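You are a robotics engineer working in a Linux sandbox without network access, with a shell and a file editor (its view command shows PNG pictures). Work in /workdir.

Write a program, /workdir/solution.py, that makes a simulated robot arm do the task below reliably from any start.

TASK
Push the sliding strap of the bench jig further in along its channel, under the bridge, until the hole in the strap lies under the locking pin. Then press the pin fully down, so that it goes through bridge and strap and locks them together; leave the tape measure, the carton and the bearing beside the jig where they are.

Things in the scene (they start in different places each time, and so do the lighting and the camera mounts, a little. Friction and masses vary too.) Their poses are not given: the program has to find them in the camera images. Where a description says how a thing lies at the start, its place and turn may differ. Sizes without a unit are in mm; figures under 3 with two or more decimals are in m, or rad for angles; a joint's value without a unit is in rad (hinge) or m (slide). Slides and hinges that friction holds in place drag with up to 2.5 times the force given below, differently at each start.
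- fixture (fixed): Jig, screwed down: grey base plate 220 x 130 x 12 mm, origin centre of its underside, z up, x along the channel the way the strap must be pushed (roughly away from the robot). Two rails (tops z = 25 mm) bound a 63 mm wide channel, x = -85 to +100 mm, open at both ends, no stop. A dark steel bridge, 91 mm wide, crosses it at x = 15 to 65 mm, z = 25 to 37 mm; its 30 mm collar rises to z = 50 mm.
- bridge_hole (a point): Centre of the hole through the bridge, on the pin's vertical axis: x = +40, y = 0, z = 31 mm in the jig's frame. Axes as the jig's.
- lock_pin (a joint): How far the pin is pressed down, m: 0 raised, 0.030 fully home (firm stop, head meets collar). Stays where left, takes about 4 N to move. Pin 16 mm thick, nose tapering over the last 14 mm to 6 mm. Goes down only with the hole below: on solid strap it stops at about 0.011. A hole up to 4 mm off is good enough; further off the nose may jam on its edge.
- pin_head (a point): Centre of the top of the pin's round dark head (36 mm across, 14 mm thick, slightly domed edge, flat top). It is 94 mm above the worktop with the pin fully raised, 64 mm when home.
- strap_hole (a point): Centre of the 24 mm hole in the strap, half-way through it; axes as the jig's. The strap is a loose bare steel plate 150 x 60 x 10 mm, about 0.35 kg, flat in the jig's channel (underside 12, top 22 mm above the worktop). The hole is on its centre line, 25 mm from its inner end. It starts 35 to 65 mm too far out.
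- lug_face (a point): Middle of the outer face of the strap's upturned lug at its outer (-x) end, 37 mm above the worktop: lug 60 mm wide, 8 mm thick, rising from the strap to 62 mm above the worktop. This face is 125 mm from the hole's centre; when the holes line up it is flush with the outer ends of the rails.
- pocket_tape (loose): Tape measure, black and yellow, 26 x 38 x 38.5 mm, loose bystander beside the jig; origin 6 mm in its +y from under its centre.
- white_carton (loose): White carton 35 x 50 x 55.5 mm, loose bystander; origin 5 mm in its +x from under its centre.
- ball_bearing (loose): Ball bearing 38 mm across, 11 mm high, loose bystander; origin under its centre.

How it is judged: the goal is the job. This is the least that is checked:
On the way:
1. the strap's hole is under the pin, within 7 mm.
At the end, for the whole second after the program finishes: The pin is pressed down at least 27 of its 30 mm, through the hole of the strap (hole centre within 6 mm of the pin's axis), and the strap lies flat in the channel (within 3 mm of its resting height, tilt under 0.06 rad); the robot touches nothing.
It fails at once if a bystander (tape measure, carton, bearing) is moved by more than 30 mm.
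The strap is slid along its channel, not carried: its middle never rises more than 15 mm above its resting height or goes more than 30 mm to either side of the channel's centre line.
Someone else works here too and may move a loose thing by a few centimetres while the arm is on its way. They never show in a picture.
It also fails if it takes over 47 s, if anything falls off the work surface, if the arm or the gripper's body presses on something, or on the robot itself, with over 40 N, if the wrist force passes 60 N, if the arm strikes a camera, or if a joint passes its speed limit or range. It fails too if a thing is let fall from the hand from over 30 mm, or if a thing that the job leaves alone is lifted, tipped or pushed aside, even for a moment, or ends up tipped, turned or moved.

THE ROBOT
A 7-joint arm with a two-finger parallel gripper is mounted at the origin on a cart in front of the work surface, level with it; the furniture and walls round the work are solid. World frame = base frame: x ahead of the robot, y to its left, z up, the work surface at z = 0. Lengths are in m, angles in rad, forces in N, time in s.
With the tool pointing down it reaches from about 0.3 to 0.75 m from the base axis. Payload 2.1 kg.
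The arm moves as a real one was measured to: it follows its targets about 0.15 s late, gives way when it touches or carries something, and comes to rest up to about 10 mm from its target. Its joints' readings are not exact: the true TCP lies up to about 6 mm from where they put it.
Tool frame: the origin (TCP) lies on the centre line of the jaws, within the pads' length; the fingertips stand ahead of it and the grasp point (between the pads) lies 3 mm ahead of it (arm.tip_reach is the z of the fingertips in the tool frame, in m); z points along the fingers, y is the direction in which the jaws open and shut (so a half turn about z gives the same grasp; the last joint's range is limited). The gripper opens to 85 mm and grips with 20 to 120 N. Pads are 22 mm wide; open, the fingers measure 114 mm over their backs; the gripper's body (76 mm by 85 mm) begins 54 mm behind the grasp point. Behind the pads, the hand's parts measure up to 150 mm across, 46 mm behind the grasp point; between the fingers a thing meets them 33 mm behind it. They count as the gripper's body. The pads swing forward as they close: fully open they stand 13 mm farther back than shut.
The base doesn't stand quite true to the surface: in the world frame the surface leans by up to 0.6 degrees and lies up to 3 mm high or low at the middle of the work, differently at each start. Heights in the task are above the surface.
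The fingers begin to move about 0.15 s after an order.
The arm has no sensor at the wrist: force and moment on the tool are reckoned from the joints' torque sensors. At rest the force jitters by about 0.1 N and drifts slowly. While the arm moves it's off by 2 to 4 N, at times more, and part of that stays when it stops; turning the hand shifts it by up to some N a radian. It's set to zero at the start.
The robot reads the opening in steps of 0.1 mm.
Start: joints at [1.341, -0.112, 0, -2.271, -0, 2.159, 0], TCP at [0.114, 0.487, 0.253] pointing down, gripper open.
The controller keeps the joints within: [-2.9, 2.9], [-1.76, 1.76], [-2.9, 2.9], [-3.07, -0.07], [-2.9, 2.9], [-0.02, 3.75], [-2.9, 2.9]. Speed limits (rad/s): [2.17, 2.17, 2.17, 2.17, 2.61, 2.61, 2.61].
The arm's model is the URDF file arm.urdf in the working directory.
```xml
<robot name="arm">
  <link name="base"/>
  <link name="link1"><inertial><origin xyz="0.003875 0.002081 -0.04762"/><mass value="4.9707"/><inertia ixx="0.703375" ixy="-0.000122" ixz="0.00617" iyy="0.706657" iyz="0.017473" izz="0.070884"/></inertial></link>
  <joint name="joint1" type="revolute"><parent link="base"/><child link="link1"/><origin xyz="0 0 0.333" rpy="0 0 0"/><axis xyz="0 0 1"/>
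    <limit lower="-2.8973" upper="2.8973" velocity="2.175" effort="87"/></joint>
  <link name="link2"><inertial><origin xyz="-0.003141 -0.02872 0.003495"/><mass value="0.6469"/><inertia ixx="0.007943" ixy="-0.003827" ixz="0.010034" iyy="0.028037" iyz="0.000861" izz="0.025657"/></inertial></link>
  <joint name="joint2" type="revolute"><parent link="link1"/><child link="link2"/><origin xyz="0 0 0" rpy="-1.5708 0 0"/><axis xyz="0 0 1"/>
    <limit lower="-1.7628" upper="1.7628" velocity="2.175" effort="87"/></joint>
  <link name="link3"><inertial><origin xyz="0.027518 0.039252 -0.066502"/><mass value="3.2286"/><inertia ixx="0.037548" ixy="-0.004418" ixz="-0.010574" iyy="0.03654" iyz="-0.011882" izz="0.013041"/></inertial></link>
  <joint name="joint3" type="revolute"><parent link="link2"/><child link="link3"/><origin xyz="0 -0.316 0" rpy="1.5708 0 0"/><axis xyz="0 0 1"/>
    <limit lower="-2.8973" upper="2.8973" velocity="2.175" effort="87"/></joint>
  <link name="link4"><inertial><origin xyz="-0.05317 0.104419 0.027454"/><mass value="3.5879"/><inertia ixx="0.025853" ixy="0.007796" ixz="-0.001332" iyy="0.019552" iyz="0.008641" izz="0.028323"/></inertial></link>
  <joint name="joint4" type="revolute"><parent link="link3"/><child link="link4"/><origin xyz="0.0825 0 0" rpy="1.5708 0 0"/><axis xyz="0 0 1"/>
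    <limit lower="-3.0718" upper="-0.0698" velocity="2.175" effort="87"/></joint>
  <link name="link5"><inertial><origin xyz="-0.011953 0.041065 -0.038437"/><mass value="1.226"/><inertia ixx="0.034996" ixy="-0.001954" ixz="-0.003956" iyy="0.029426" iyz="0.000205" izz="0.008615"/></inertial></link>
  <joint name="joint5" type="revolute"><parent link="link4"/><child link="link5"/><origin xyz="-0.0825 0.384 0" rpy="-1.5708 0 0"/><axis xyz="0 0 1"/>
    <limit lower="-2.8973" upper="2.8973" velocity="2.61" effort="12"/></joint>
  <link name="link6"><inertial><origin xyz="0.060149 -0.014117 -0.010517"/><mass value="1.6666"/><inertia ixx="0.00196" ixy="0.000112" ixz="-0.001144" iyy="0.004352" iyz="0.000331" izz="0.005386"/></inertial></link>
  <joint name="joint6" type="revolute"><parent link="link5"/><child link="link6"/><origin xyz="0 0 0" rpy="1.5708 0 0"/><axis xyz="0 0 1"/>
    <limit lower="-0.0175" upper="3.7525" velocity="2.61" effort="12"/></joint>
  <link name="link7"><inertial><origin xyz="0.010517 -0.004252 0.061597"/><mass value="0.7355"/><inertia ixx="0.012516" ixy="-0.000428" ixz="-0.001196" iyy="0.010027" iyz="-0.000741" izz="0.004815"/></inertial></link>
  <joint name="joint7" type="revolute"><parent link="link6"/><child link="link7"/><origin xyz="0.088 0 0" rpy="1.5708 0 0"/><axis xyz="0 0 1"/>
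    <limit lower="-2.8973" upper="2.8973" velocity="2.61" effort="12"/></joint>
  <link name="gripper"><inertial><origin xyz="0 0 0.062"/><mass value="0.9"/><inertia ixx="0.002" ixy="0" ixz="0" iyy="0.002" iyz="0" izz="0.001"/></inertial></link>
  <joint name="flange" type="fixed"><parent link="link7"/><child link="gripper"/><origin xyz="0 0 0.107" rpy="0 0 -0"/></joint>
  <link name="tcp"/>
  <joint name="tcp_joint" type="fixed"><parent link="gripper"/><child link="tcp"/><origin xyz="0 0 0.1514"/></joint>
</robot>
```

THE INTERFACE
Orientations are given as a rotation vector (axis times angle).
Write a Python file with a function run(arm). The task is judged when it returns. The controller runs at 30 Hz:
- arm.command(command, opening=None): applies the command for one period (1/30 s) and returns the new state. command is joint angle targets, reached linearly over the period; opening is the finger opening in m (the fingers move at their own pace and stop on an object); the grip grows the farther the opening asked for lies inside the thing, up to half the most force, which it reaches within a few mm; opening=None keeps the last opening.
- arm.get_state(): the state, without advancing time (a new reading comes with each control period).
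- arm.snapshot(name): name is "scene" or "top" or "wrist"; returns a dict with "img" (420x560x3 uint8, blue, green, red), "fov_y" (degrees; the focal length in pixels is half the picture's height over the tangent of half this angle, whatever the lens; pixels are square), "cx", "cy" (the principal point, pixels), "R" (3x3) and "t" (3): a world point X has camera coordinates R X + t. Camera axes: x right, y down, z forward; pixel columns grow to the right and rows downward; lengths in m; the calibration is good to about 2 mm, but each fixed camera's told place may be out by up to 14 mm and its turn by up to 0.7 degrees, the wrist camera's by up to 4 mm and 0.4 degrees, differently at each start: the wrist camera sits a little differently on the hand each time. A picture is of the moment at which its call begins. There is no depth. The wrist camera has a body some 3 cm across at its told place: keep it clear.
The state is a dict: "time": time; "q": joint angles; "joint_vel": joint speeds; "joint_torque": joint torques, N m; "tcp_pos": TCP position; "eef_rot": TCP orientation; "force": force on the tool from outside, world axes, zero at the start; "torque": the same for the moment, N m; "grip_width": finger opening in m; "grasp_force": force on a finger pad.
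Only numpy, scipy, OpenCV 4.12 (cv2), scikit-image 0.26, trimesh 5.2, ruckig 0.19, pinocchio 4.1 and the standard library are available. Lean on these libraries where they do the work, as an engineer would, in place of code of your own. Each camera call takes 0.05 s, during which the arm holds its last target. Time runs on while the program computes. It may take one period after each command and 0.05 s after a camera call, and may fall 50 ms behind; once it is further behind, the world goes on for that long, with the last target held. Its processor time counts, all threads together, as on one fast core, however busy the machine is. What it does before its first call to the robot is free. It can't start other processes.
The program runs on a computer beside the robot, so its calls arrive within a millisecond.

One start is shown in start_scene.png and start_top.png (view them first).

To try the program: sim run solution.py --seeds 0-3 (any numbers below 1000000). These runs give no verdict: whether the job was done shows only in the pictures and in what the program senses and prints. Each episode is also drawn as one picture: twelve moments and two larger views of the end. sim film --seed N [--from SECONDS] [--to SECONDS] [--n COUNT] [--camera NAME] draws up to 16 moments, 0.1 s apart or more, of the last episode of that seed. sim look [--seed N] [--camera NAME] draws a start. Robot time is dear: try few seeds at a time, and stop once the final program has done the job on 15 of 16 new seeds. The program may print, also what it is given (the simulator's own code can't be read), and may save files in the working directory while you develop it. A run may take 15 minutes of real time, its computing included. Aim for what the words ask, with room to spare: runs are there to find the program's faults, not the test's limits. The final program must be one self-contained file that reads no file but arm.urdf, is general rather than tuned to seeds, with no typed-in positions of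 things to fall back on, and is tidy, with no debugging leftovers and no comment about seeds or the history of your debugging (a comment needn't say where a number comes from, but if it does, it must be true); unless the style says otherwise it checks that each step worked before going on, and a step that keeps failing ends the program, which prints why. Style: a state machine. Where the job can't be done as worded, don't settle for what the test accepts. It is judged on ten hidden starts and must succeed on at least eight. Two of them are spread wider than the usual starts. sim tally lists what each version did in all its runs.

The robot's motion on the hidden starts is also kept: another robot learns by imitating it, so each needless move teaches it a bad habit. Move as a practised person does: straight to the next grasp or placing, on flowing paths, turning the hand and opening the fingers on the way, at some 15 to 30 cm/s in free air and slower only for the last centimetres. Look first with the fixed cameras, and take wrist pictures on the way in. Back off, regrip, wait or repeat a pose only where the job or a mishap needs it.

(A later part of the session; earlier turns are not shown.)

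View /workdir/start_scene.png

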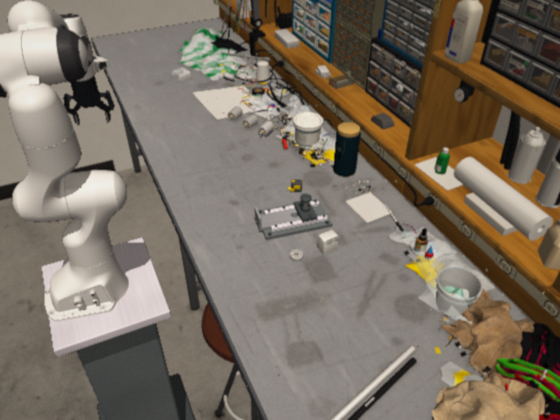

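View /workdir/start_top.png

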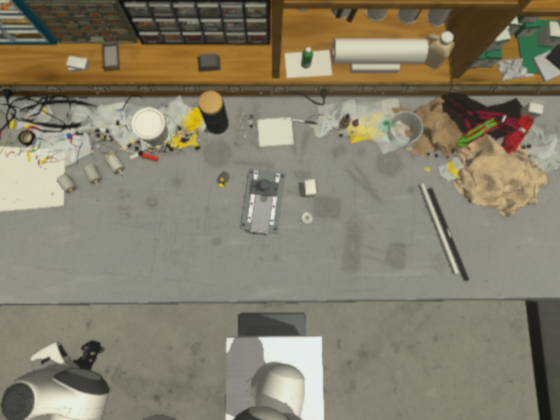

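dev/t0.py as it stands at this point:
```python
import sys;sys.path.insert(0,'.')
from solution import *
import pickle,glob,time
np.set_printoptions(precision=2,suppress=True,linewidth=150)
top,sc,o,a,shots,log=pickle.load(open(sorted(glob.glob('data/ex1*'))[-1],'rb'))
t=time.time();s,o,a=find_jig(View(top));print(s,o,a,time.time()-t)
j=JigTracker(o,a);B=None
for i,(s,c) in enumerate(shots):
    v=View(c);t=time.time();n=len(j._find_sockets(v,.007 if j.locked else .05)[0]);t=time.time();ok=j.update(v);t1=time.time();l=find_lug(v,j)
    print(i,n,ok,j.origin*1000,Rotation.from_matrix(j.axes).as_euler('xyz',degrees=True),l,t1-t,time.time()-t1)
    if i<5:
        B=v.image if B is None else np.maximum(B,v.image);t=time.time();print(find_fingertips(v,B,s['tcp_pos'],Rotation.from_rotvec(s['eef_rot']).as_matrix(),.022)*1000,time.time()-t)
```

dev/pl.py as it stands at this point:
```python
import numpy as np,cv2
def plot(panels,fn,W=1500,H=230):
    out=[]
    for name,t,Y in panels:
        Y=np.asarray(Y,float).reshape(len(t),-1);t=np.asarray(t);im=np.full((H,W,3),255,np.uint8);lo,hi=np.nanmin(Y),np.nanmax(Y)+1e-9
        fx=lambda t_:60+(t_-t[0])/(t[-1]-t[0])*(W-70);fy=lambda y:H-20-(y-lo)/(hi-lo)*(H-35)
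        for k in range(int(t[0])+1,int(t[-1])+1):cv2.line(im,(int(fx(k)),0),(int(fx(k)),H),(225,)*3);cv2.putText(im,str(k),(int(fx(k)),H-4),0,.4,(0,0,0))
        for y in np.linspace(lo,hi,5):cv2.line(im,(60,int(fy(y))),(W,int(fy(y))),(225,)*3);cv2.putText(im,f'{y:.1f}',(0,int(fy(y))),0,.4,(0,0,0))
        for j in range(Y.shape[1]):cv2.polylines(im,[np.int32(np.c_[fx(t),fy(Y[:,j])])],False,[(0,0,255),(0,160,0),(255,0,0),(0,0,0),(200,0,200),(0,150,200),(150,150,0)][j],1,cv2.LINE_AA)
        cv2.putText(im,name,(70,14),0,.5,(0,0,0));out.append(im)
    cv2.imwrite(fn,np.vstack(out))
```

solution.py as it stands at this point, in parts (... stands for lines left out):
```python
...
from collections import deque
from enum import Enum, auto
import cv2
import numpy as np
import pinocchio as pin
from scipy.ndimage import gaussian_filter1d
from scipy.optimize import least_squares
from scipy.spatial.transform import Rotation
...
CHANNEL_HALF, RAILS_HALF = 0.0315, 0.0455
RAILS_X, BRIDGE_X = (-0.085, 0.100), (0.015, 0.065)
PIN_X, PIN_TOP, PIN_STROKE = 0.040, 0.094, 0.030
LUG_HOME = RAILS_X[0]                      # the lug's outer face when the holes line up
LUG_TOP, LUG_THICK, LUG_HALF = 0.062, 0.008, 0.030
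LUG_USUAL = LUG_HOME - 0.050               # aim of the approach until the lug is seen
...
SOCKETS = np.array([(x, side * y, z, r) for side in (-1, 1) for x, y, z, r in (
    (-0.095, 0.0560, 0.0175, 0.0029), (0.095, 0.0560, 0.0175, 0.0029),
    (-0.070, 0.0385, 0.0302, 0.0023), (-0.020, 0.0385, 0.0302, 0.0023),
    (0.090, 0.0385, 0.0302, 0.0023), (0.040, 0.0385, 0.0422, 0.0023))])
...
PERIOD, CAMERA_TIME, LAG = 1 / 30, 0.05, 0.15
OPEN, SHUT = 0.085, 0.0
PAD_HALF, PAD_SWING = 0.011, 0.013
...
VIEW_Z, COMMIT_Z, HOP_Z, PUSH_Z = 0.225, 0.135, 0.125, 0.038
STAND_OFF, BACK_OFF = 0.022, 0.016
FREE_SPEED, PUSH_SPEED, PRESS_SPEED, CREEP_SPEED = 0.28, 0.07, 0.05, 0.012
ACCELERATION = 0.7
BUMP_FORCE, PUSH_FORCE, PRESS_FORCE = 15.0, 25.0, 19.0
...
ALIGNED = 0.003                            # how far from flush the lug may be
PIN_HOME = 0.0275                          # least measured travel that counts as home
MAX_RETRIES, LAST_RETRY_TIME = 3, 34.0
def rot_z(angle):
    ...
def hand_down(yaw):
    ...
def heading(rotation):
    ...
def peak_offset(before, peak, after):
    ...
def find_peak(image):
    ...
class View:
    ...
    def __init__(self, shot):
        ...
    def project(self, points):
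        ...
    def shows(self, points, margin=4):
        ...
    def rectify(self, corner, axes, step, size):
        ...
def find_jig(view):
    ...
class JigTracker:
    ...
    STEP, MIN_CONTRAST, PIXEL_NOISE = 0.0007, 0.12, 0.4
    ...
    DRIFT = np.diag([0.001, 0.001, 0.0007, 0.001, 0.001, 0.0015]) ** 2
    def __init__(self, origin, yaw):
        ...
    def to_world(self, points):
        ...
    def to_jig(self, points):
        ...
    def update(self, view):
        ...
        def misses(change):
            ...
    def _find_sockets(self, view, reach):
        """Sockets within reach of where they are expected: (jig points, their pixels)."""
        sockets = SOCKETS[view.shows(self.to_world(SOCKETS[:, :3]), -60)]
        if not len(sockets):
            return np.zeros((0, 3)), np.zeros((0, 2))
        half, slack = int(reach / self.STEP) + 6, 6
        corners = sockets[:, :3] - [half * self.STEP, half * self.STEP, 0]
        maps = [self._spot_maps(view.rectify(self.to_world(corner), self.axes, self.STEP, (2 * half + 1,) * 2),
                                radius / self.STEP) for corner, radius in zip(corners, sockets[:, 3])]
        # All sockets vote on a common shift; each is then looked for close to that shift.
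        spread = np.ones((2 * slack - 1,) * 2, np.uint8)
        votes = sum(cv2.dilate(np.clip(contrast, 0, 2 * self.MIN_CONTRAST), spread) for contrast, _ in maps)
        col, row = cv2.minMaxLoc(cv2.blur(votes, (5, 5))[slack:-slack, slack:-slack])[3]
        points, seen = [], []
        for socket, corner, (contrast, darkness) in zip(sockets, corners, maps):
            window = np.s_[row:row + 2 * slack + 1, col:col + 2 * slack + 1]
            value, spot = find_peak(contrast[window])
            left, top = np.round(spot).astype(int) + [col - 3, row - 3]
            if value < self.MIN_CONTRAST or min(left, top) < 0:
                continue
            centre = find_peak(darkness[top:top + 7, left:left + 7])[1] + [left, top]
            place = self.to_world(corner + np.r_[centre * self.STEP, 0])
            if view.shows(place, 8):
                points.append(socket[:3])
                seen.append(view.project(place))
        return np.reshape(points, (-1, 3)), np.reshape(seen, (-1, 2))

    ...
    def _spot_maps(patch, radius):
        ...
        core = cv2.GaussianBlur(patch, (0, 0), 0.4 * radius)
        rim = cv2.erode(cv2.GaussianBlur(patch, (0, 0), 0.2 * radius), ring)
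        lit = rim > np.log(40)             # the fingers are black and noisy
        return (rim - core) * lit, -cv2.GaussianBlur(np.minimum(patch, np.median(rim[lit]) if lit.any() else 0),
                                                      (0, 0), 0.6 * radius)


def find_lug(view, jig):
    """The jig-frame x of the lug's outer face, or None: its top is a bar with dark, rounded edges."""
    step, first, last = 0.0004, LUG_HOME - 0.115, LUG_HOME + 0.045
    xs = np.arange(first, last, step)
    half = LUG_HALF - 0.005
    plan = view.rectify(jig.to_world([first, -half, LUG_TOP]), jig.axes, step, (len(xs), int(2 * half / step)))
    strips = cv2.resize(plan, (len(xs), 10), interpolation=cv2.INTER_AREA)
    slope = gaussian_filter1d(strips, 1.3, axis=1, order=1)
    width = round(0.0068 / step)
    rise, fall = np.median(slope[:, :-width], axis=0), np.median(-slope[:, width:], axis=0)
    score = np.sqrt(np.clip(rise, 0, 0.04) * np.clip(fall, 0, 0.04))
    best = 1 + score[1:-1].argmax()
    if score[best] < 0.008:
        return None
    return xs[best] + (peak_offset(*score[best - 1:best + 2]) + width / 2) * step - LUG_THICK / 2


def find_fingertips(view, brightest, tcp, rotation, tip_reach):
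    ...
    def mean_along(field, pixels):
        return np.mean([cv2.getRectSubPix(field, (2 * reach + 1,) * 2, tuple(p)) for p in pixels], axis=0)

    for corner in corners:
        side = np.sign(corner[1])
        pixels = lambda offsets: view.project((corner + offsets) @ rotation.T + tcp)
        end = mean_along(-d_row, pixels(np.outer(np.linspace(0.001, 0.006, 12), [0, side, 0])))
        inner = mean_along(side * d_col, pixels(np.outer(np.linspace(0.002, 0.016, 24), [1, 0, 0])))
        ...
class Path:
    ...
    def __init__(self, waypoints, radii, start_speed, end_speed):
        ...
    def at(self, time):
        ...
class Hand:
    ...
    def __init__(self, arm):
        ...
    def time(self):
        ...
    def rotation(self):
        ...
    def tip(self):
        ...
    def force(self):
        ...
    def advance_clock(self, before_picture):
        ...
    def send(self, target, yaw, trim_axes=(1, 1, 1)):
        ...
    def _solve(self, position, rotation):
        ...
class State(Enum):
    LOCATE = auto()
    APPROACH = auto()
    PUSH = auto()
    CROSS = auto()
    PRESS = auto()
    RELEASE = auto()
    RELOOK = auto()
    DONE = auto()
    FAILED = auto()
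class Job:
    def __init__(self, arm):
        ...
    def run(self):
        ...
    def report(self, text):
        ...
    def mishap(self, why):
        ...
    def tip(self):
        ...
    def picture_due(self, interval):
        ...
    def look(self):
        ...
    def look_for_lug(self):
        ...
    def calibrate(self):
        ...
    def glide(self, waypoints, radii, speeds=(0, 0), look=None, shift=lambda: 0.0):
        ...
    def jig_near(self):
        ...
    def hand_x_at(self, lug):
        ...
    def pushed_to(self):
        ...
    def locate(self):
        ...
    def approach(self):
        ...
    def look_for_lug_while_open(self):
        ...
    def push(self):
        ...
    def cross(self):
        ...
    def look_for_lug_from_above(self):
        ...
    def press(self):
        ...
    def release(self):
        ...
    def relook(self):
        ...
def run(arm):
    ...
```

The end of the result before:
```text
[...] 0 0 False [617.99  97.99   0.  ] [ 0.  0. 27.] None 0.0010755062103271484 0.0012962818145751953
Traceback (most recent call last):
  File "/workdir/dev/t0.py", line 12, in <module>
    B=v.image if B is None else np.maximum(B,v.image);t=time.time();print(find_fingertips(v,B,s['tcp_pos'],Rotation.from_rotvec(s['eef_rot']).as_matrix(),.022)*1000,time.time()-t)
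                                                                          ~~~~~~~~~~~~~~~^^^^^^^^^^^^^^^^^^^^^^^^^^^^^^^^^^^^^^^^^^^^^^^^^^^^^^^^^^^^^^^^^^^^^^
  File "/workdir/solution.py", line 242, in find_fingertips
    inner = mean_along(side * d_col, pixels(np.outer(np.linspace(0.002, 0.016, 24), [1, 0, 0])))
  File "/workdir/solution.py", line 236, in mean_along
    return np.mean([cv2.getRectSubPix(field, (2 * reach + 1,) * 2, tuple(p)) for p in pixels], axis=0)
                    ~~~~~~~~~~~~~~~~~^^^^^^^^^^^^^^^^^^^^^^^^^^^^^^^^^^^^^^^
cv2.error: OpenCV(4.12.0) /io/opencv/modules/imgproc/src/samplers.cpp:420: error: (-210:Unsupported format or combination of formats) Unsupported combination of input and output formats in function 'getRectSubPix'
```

```bash
cd /workdir; python - <<'E'
s=open('solution.py').read()
s=s.replace("mean_along(side * d_col,","mean_along(d_col if side > 0 else -d_col,")
a=s.index("        maps = [self._spot_maps");b=s.index("def find_lug")
s=s[:a]+'''        patches = [view.rectify(self.to_world(corner), self.axes, self.STEP, (2 * half + 1,) * 2)
                   for corner in corners]
        maps = [self._spot_contrast(patch, radius / self.STEP) for patch, radius in zip(patches, sockets[:, 3])]
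        # All sockets vote on a common shift; each is then looked for close to that shift.
        spread = np.ones((2 * slack - 1,) * 2, np.uint8)
        votes = sum(cv2.dilate(np.clip(contrast, 0, 2 * self.MIN_CONTRAST), spread) for contrast in maps)
        col, row = cv2.minMaxLoc(cv2.blur(votes, (5, 5))[slack:-slack, slack:-slack])[3]
        points, pixels = [], []
        for socket, corner, patch, contrast in zip(sockets, corners, patches, maps):
            value, spot = find_peak(contrast[row:row + 2 * slack + 1, col:col + 2 * slack + 1])
            if value < self.MIN_CONTRAST:
                continue
            centre = self._dark_centre(patch, spot + [col, row], socket[3] / self.STEP, value)
            place = self.to_world(corner + np.r_[centre * self.STEP, 0])
            if view.shows(place, 8):
                points.append(socket[:3])
                pixels.append(view.project(place))
        return np.reshape(points, (-1, 3)), np.reshape(pixels, (-1, 2))

    @staticmethod
    def _spot_contrast(patch, radius):
        """How much darker each place is than the whole of a ring round it."""
        size = int(np.ceil(1.6 * radius))
        y, x = np.mgrid[-size:size + 1, -size:size + 1]
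        ring = (abs(np.hypot(x, y) - 1.5 * radius) < 0.5).astype(np.uint8)
        core = cv2.GaussianBlur(patch, (0, 0), 0.4 * radius)
        rim = cv2.erode(cv2.GaussianBlur(patch, (0, 0), 0.2 * radius), ring)
        return (rim - core) * (rim > np.log(40))      # leaves out noise on the black fingers

    @staticmethod
    def _dark_centre(patch, spot, radius, contrast):
        """Centroid of the dark disc at a spot."""
        y, x = np.mgrid[-7:8, -7:8]
        around = cv2.getRectSubPix(patch, (15, 15), tuple(spot))
        distance = np.hypot(x, y)
        rim = around[distance < 0.5 * radius].mean() + contrast
        weight = np.clip(rim - around, 1e-6, 0.7 * contrast) * (distance < 1.4 * radius)
        return spot + [np.average(x, weights=weight), np.average(y, weights=weight)]


'''+s[b:]
open('solution.py','w').write(s)
E
python dev/t0.py
```

```text
0.9063270688056946 [0.62 0.1  0.  ] 0.47123889803846897 0.1040029525756836
0 0 False [617.99  97.99   0.  ] [ 0.  0. 27.] None 0.0007452964782714844 0.0012650489807128906
[ 4.79  2.06 -1.57] 0.004208087921142578
1 3 False [617.99  97.99   0.  ] [ 0.  0. 27.] -0.12455272103845857 0.005997180938720703 0.0012195110321044922
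[ 4.79  2.05 -1.52] 0.0038831233978271484
2 9 True [640.32  79.33   4.12] [-0.42  0.38 27.06] -0.14159999997615647 0.008256196975708008 0.0010864734649658203
[ 4.8   2.05 -1.52] 0.0037446022033691406
3 12 True [639.18  77.52   3.5 ] [-0.57  0.36 27.05] -0.14088822964429687 0.003851652145385742 0.0011744499206542969
[ 4.8   2.06 -1.5 ] 0.0038022994995117188
4 12 True [639.03  77.25   3.39] [-0.65  0.41 27.  ] -0.14050012934803793 0.0037190914154052734 0.001142740249633789
[ 4.8   2.06 -1.52] 0.0038309097290039062
5 3 True [638.2   80.1    2.81] [-0.67  0.37 27.  ] -0.14142705106437037 0.0026247501373291016 0.001070261001586914
6 0 False [638.2   80.1    2.81] [-0.67  0.37 27.  ] -0.12675776132344987 0.000469207763671875 0.0008671283721923828
7 0 False [638.2   80.1    2.81] [-0.67  0.37 27.  ] None 0.00027942657470703125 0.0008459091186523438
8 0 False [638.2   80.1    2.81] [-0.67  0.37 27.  ] -0.15343559601008758 0.0004391670227050781 0.0008988380432128906
9 1 False [638.2   80.1    2.81] [-0.67  0.37 27.  ] -0.13449622873067668 0.0005390644073486328 0.0008499622344970703
10 3 True [637.87  81.32   2.47] [-0.7   0.35 27.03] -0.1281679945647696 0.0024344921112060547 0.0008530616760253906
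11 9 True [639.75  76.95   3.26] [-0.76  0.38 27.05] None 0.0030226707458496094 0.0008337497711181641
```

```bash
cd /workdir; cat > rec.sh <<'E'
cat solution.py $2 dev/rec_tail.py > dev/rec.py; sim run dev/rec.py --seeds $1
E
bash rec.sh 0-1
```

```text
seed 0: ran (8.93 s, 0.07 s of it while the program computed)
  peaks (forces smoothed over 0.04 s; joint_speed as a share of its limit): {'wrist_N': 14.69, 'joint_speed': 0.53}
  printed:
      2.6 s: lug -54.3 mm from flush
      5.8 s: strap in place, -1.0 mm from flush
      7.0 s: pin home, pressed 28.9 mm
      7.6 s: strap locked
    r_+0.02835
seed 1: ran (9.02 s, 0.06 s of it while the program computed)
  peaks (forces smoothed over 0.04 s; joint_speed as a share of its limit): {'wrist_N': 15.49, 'joint_speed': 0.51}
  printed:
      2.6 s: lug -56.2 mm from flush
      5.9 s: strap in place, -2.1 mm from flush
      7.1 s: pin home, pressed 28.7 mm
      7.7 s: strap locked
    r_+0.03031
seed 0 drawn, picture: /workdir/pics/film_5_0.png
seed 1 drawn, picture: /workdir/pics/film_5_1.png
2 run
```

```bash
cd /workdir; cat > dev/an.py <<'E'
import sys;sys.path[:0]=['.','dev']
from solution import *
from pl import plot
import pickle
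log,shots=pickle.load(open(f'data/{sys.argv[1]}.pkl','rb'))
t=np.array([l['s']['time'] for l in log]);R=[Rotation.from_rotvec(l['s']['eef_rot']).as_matrix() for l in log]
P=np.array([l['s']['tcp_pos'] for l in log]);tip=np.array([(p+r@l['off']-l['o'])@l['ax'] for p,r,l in zip(P,R,log)])
tg=np.array([(l['target']-l['o'])@l['ax'] for l in log]);V=np.gradient(P,t,axis=0)@log[-1]['ax']
ang=np.array([Rotation.from_matrix(l['ax'].T@r@np.diag([1,-1,-1])).as_rotvec(degrees=True) for r,l in zip(R,log)])
plot([('tip',t,np.clip(np.c_[tip,tg[:,0],tg[:,2]],-.2,.25)*1000),('vel',t,np.c_[V,np.linalg.norm(V,axis=1)]*1000),('F',t,np.array([l['s']['force'] for l in log])@log[-1]['ax']),('ang',t,np.clip(ang,-4,4)),('trim',t,[l['trim']@l['ax']*1000 for l in log]),('jig',t,np.clip([(l['o']-log[-1]['o'])@l['ax']*1000 for l in log],-6,6))],'m.png')
ims=[]
for n,s,c,i in shots:
    if n=='wrist':
        im=c['img'].copy();cv2.putText(im,f"{s['time']:.2f} {log[i-1]['st']}",(5,25),0,.8,(0,0,255),2);ims.append(cv2.resize(im,(373,280),interpolation=cv2.INTER_AREA))
ims+=[ims[0]*0]*(-len(ims)%5)
cv2.imwrite('m2.png',np.vstack([np.hstack(ims[i:i+5]) for i in range(0,len(ims),5)]))
E
python dev/an.py r_+0.03031
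```

View /workdir/m.png

View /workdir/m2.png

View /workdir/pics/film_5_1.png

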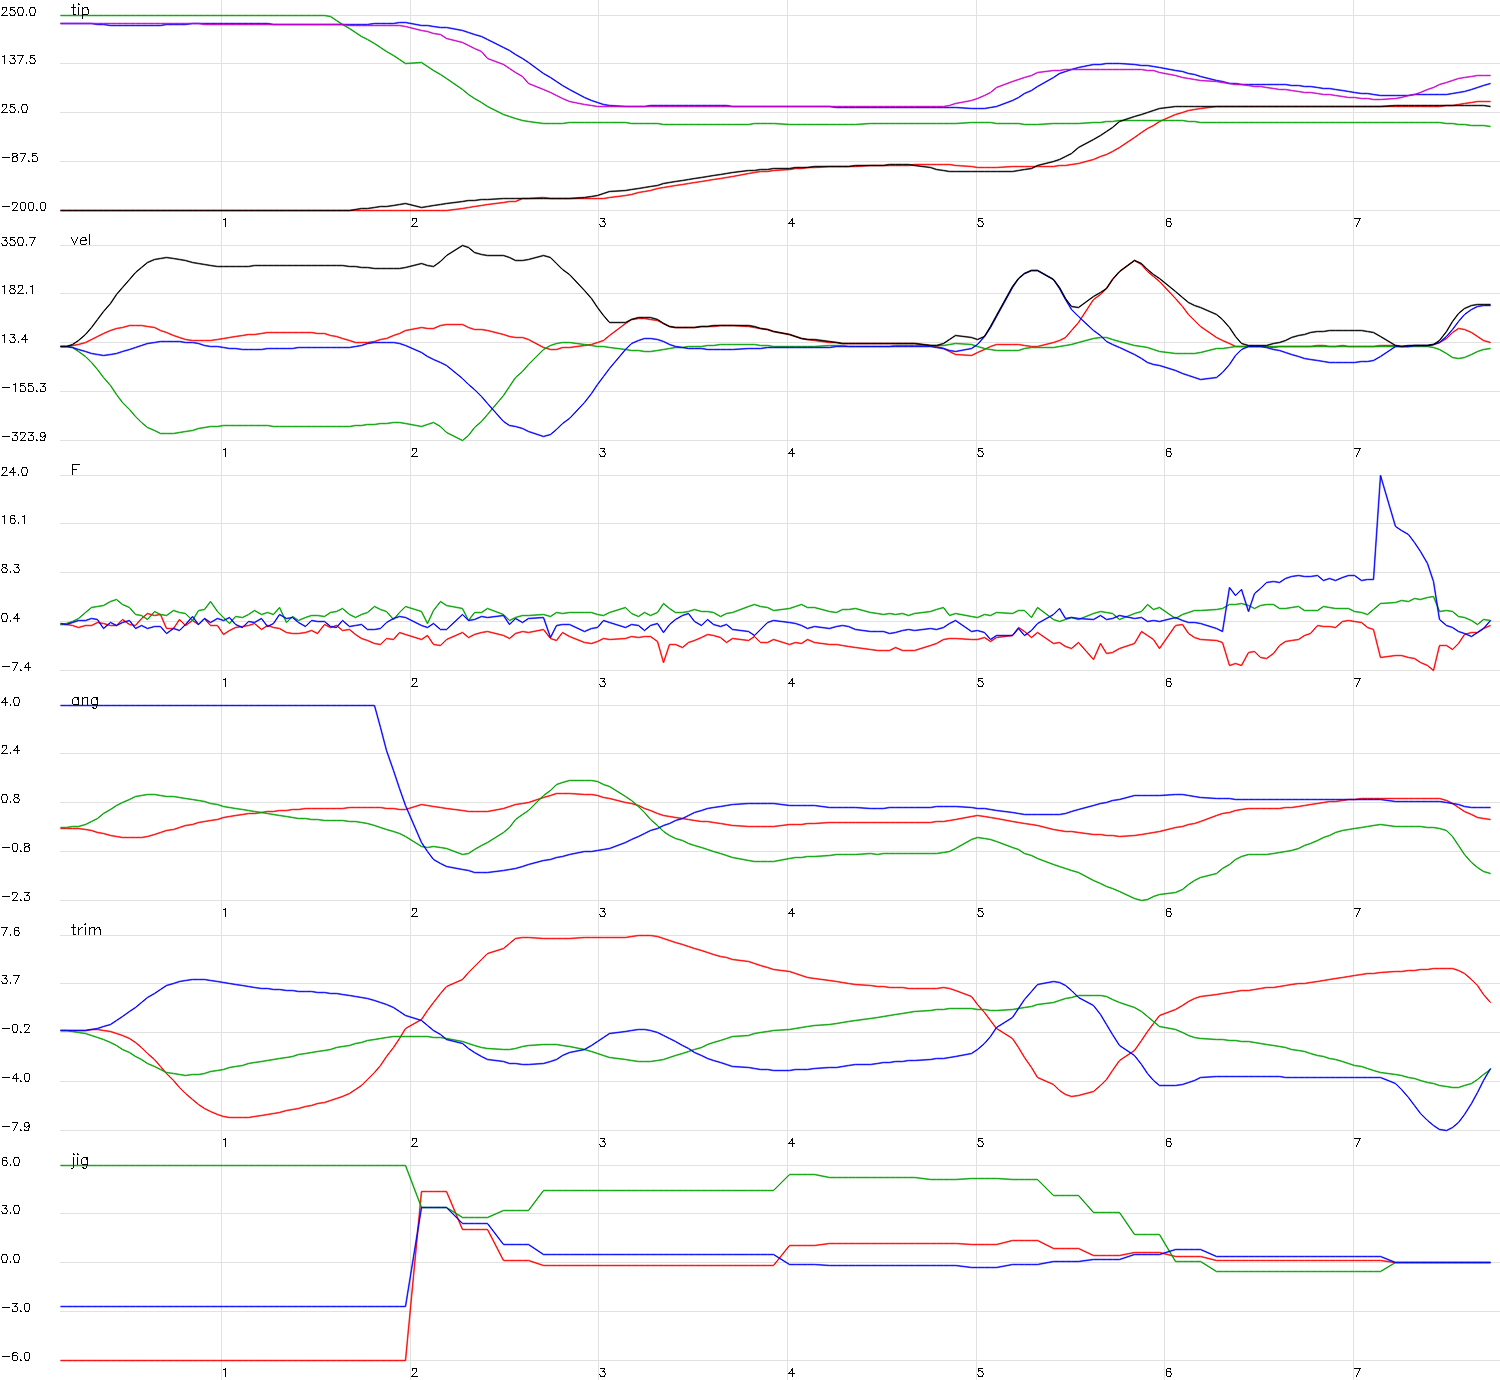

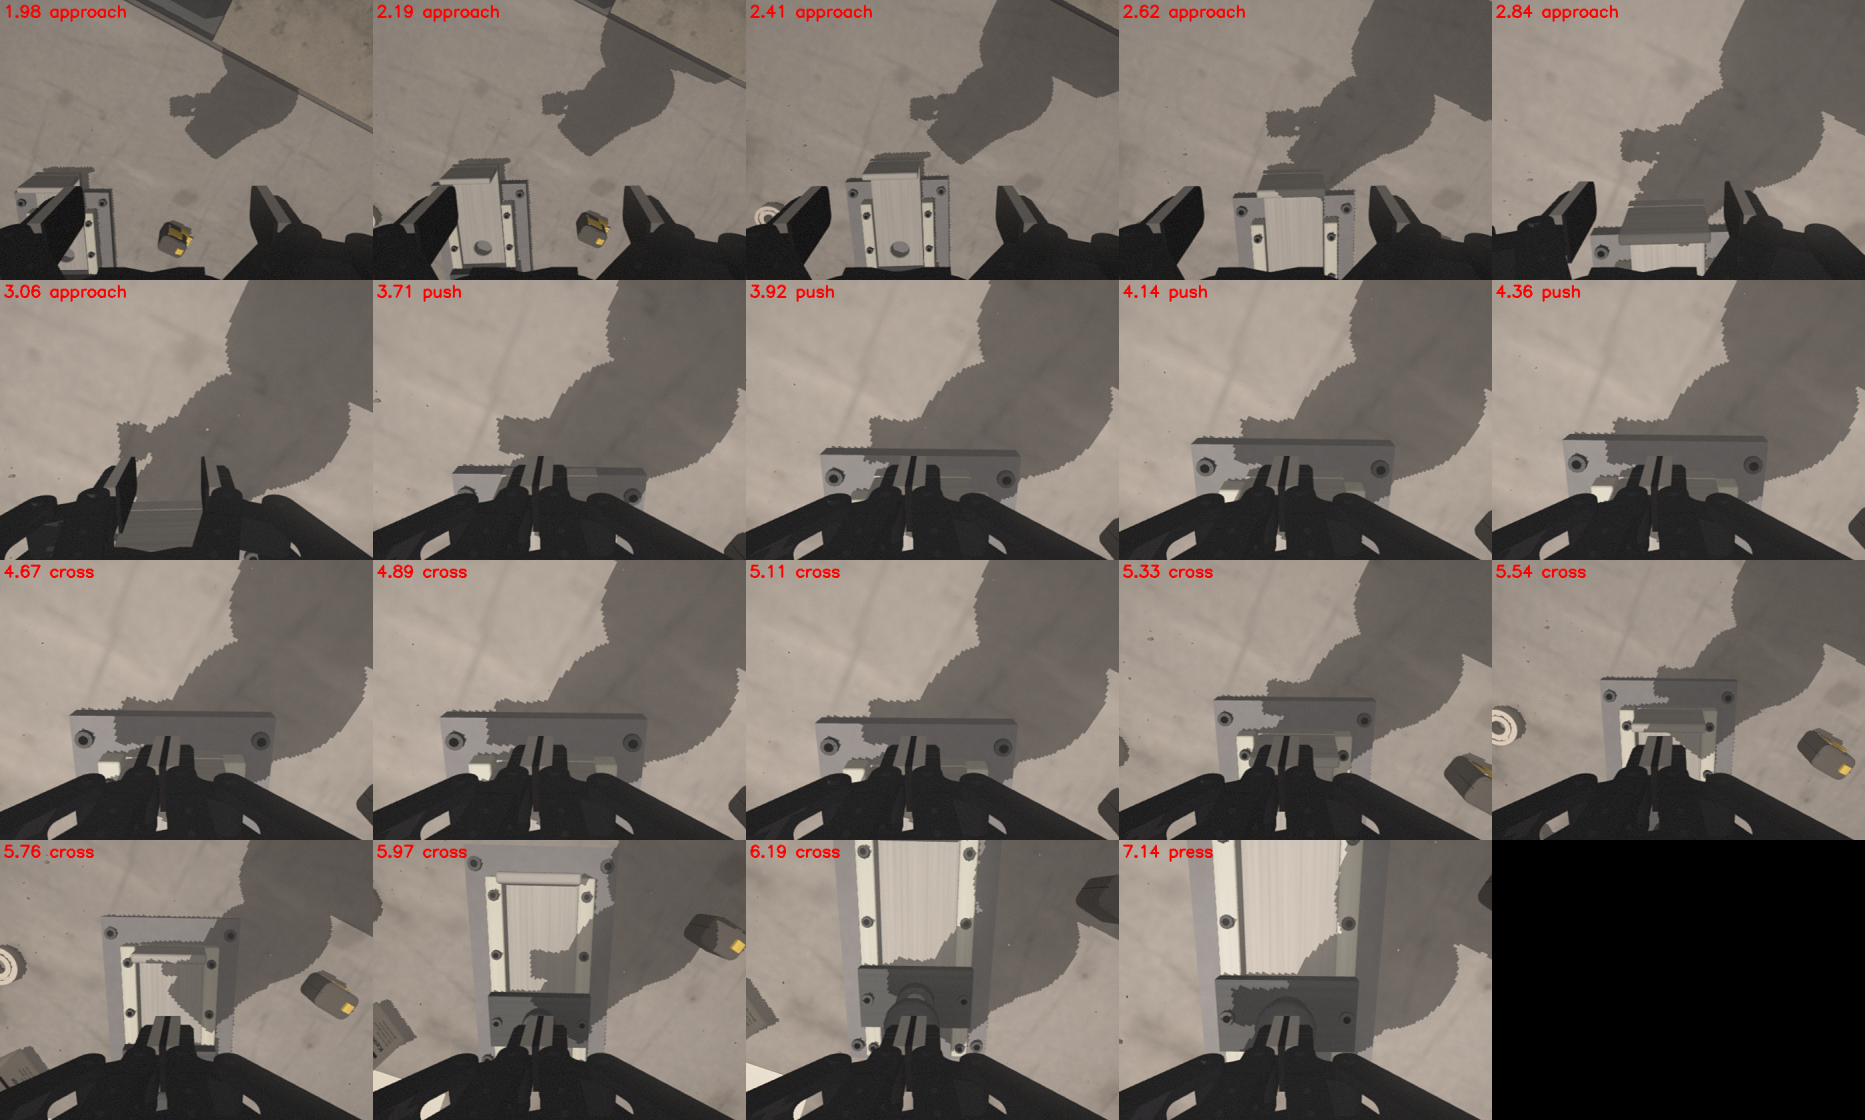

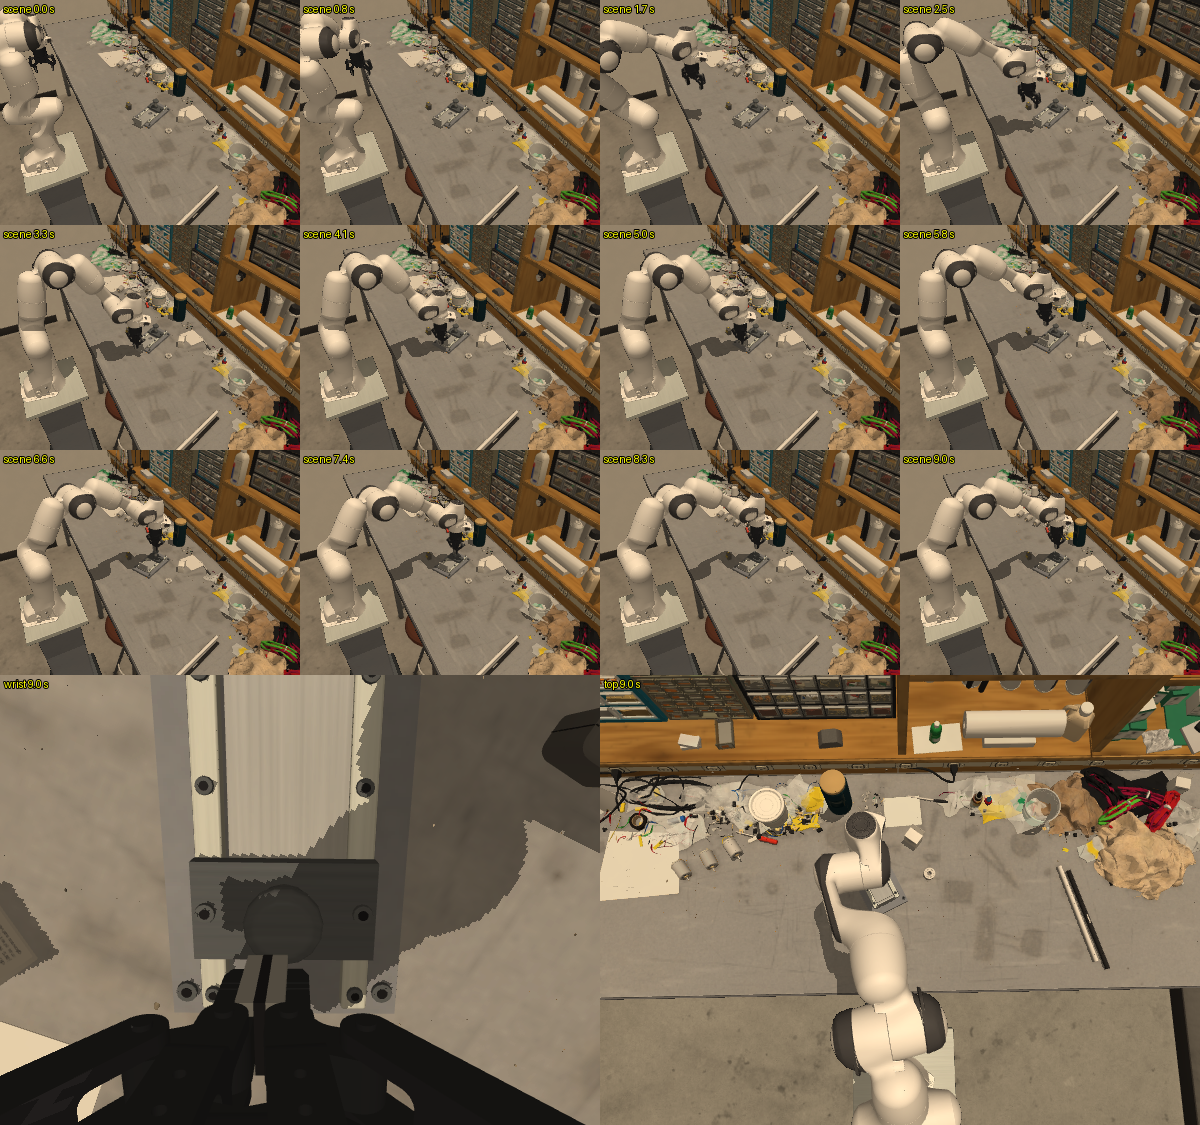

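```bash
cd /workdir; cat > dev/lug.py <<'E'
import sys;sys.path[:0]=['.','dev']
from solution import *
import pickle,glob,os
np.set_printoptions(precision=1,suppress=True,linewidth=150)
def hole(v,j,lug):
    st=.0002;n=200;c=np.array([lug+.125,0,.022])
    if not v.shows(j.to_world(c+[.013,0,0]),25):return None
    p=cv2.GaussianBlur(v.rectify(j.to_world(c-[n*st/2,n*st/2,0]),j.axes,st,(n,n)),(0,0),2);gy,gx=np.gradient(p);S=0
    for a in np.linspace(0,2*np.pi,72,endpoint=False):
        S=S+np.clip(cv2.getRectSubPix((gx*np.cos(a)+gy*np.sin(a)).astype(np.float32),(51,51),(100+60*np.cos(a),100+60*np.sin(a))),0,.05)
    val,s=find_peak(S/72);return (s-25)*st*1000,round(val,3)
rows=[]
for f in sorted(glob.glob('data/r_*'),key=os.path.getmtime)[-int(sys.argv[1]):]:
    log,shots=pickle.load(open(f,'rb'));sc,o,a=find_jig(View(shots[0][2]));j=JigTracker(o,a);print(f,round(sc,2),o*1000,round(np.degrees(a)),'off',(log[-1]['off']-[0,0,.022])*1000,'coarse err',(log[-1]['o']-o)*1000);row=[]
    for n,s,c,i in shots[1:]:
        if n!='wrist':continue
        v=View(c);k=len(j._find_sockets(v,.007 if j.locked else .05)[0]);ok=j.update(v);l=find_lug(v,j);st=log[i-1]['st']
        tip=j.to_jig(s['tcp_pos']+Rotation.from_rotvec(s['eef_rot']).as_matrix()@log[-1]['off'])
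        if len(sys.argv)>2:print(f"  {s['time']:.2f} {st:8} n={k} {ok} tip",tip*1000,f"w={s['grip_width']*1000:.0f}",l and round((l-LUG_HOME)*1000,1),hole(v,j,l) if l and st=='approach' else '')
        if (st=='approach' and ok) or (st=='cross' and tip[2]>.09 and tip[0]<.025):
            p=v.rectify(j.to_world([-.19,-.045,LUG_TOP]),j.axes,.0006,(240,150));p=cv2.cvtColor(np.clip(np.exp(p)-10,0,255).astype(np.uint8),cv2.COLOR_GRAY2BGR)
            if l:
                for x in(l,l+.008):cv2.line(p,(round((x+.19)/.0006),0),(round((x+.19)/.0006),30),(0,0,255))
            row.append(p)
    rows.append(np.hstack((row+[row[0]*0]*8)[:8]))
cv2.imwrite('m.png',np.vstack(rows))
E
python dev/lug.py 2 v
```

View /workdir/m.png

```text
data/r_+0.02835.pkl 0.94 [670.9 -42.9   0. ] -30 off [ 5.4 -1.8 -2.1] coarse err [-0.8 -4.   6.2]
  2.15 approach n=2 False tip [-278.4   31.9  230.2] w=85 -30.4 None
  2.37 approach n=4 True tip [-224.7   29.8  205.9] w=85 -66.5 None
  2.58 approach n=4 True tip [-185.4   14.4  165.9] w=85 -42.2 None
  2.80 approach n=4 True tip [-175.2    4.4  111.2] w=84 -42.4 None
  3.02 approach n=1 False tip [-178.1    1.5   58.6] w=54 -73.2 None
  3.77 push     n=1 False tip [-122.8    2.3   39.5] w=0 None 
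  3.98 push     n=2 True tip [-108.     1.6   39.5] w=0 -34.4 
  4.20 push     n=2 True tip [-99.9   1.5  38.7] w=0 -26.5 
  4.58 cross    n=2 True tip [-96.3   1.3  37.9] w=0 -23.1 
  4.80 cross    n=2 True tip [-97.4   1.5  36.8] w=0 -25.0 
  5.02 cross    n=2 True tip [-103.1    4.7   40.1] w=0 -28.4 
  5.23 cross    n=4 True tip [-101.6    7.    86.6] w=0 -18.8 
  5.45 cross    n=5 True tip [-94.4   3.8 129.1] w=0 0.6 
  5.67 cross    n=6 True tip [-55.6  -2.7 137.2] w=0 -2.6 
  5.88 cross    n=8 True tip [  4.1  -2.7 128.6] w=0 -1.6 
  6.10 cross    n=10 True tip [ 35.2   0.6 108.7] w=0 None 
  7.05 press    n=3 True tip [39.8  1.8 65.1] w=0 None 
data/r_+0.03031.pkl 0.91 [618.  98.   0.] 27 off [ 4.8  2.  -1.5] coarse err [ 20.7 -20.8   2.7]
  1.98 approach n=4 True tip [-213.5  161.1  227.7] w=85 -56.0 (array([0.7, 0.4]), 0.025)
  2.19 approach n=4 True tip [-197.5  101.5  222.6] w=85 -56.3 (array([ 0.5, -0.1]), 0.037)
  2.41 approach n=6 True tip [-180.9   36.3  196.8] w=85 -56.2 (array([ 0.1, -0. ]), 0.038)
  2.62 approach n=4 True tip [-172.6    2.7  141.3] w=85 None 
  2.84 approach n=1 False tip [-173.7    0.9   77.6] w=68 -56.1 None
  3.06 approach n=0 False tip [-171.9    1.8   41.1] w=36 -79.7 None
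  3.71 push     n=1 False tip [-122.5   -2.1   39.8] w=0 -49.4 
  3.92 push     n=2 True tip [-109.5   -2.    38.9] w=0 -36.2 
  4.14 push     n=2 True tip [-101.9   -1.8   38. ] w=0 -28.8 
  4.36 push     n=2 True tip [-98.9  -1.5  37.5] w=0 -25.9 
  4.67 cross    n=2 True tip [-96.   -1.   37.4] w=0 -22.8 
  4.89 cross    n=2 True tip [-96.7   0.   36.4] w=0 None 
  5.11 cross    n=2 True tip [-101.5    0.4   39.4] w=0 -23.6 
  5.33 cross    n=4 True tip [-99.5  -0.9  85.3] w=0 -18.1 
  5.54 cross    n=4 True tip [-93.3   0.3 128.6] w=0 -2.1 
  5.76 cross    n=6 True tip [-55.8   6.9 137.2] w=0 -2.1 
  5.97 cross    n=8 True tip [  3.    8.3 128.2] w=0 -1.0 
  6.19 cross    n=9 True tip [ 34.1   3.6 108.9] w=0 None 
  7.14 press    n=4 True tip [39.1  1.7 65.3] w=-0 None
```

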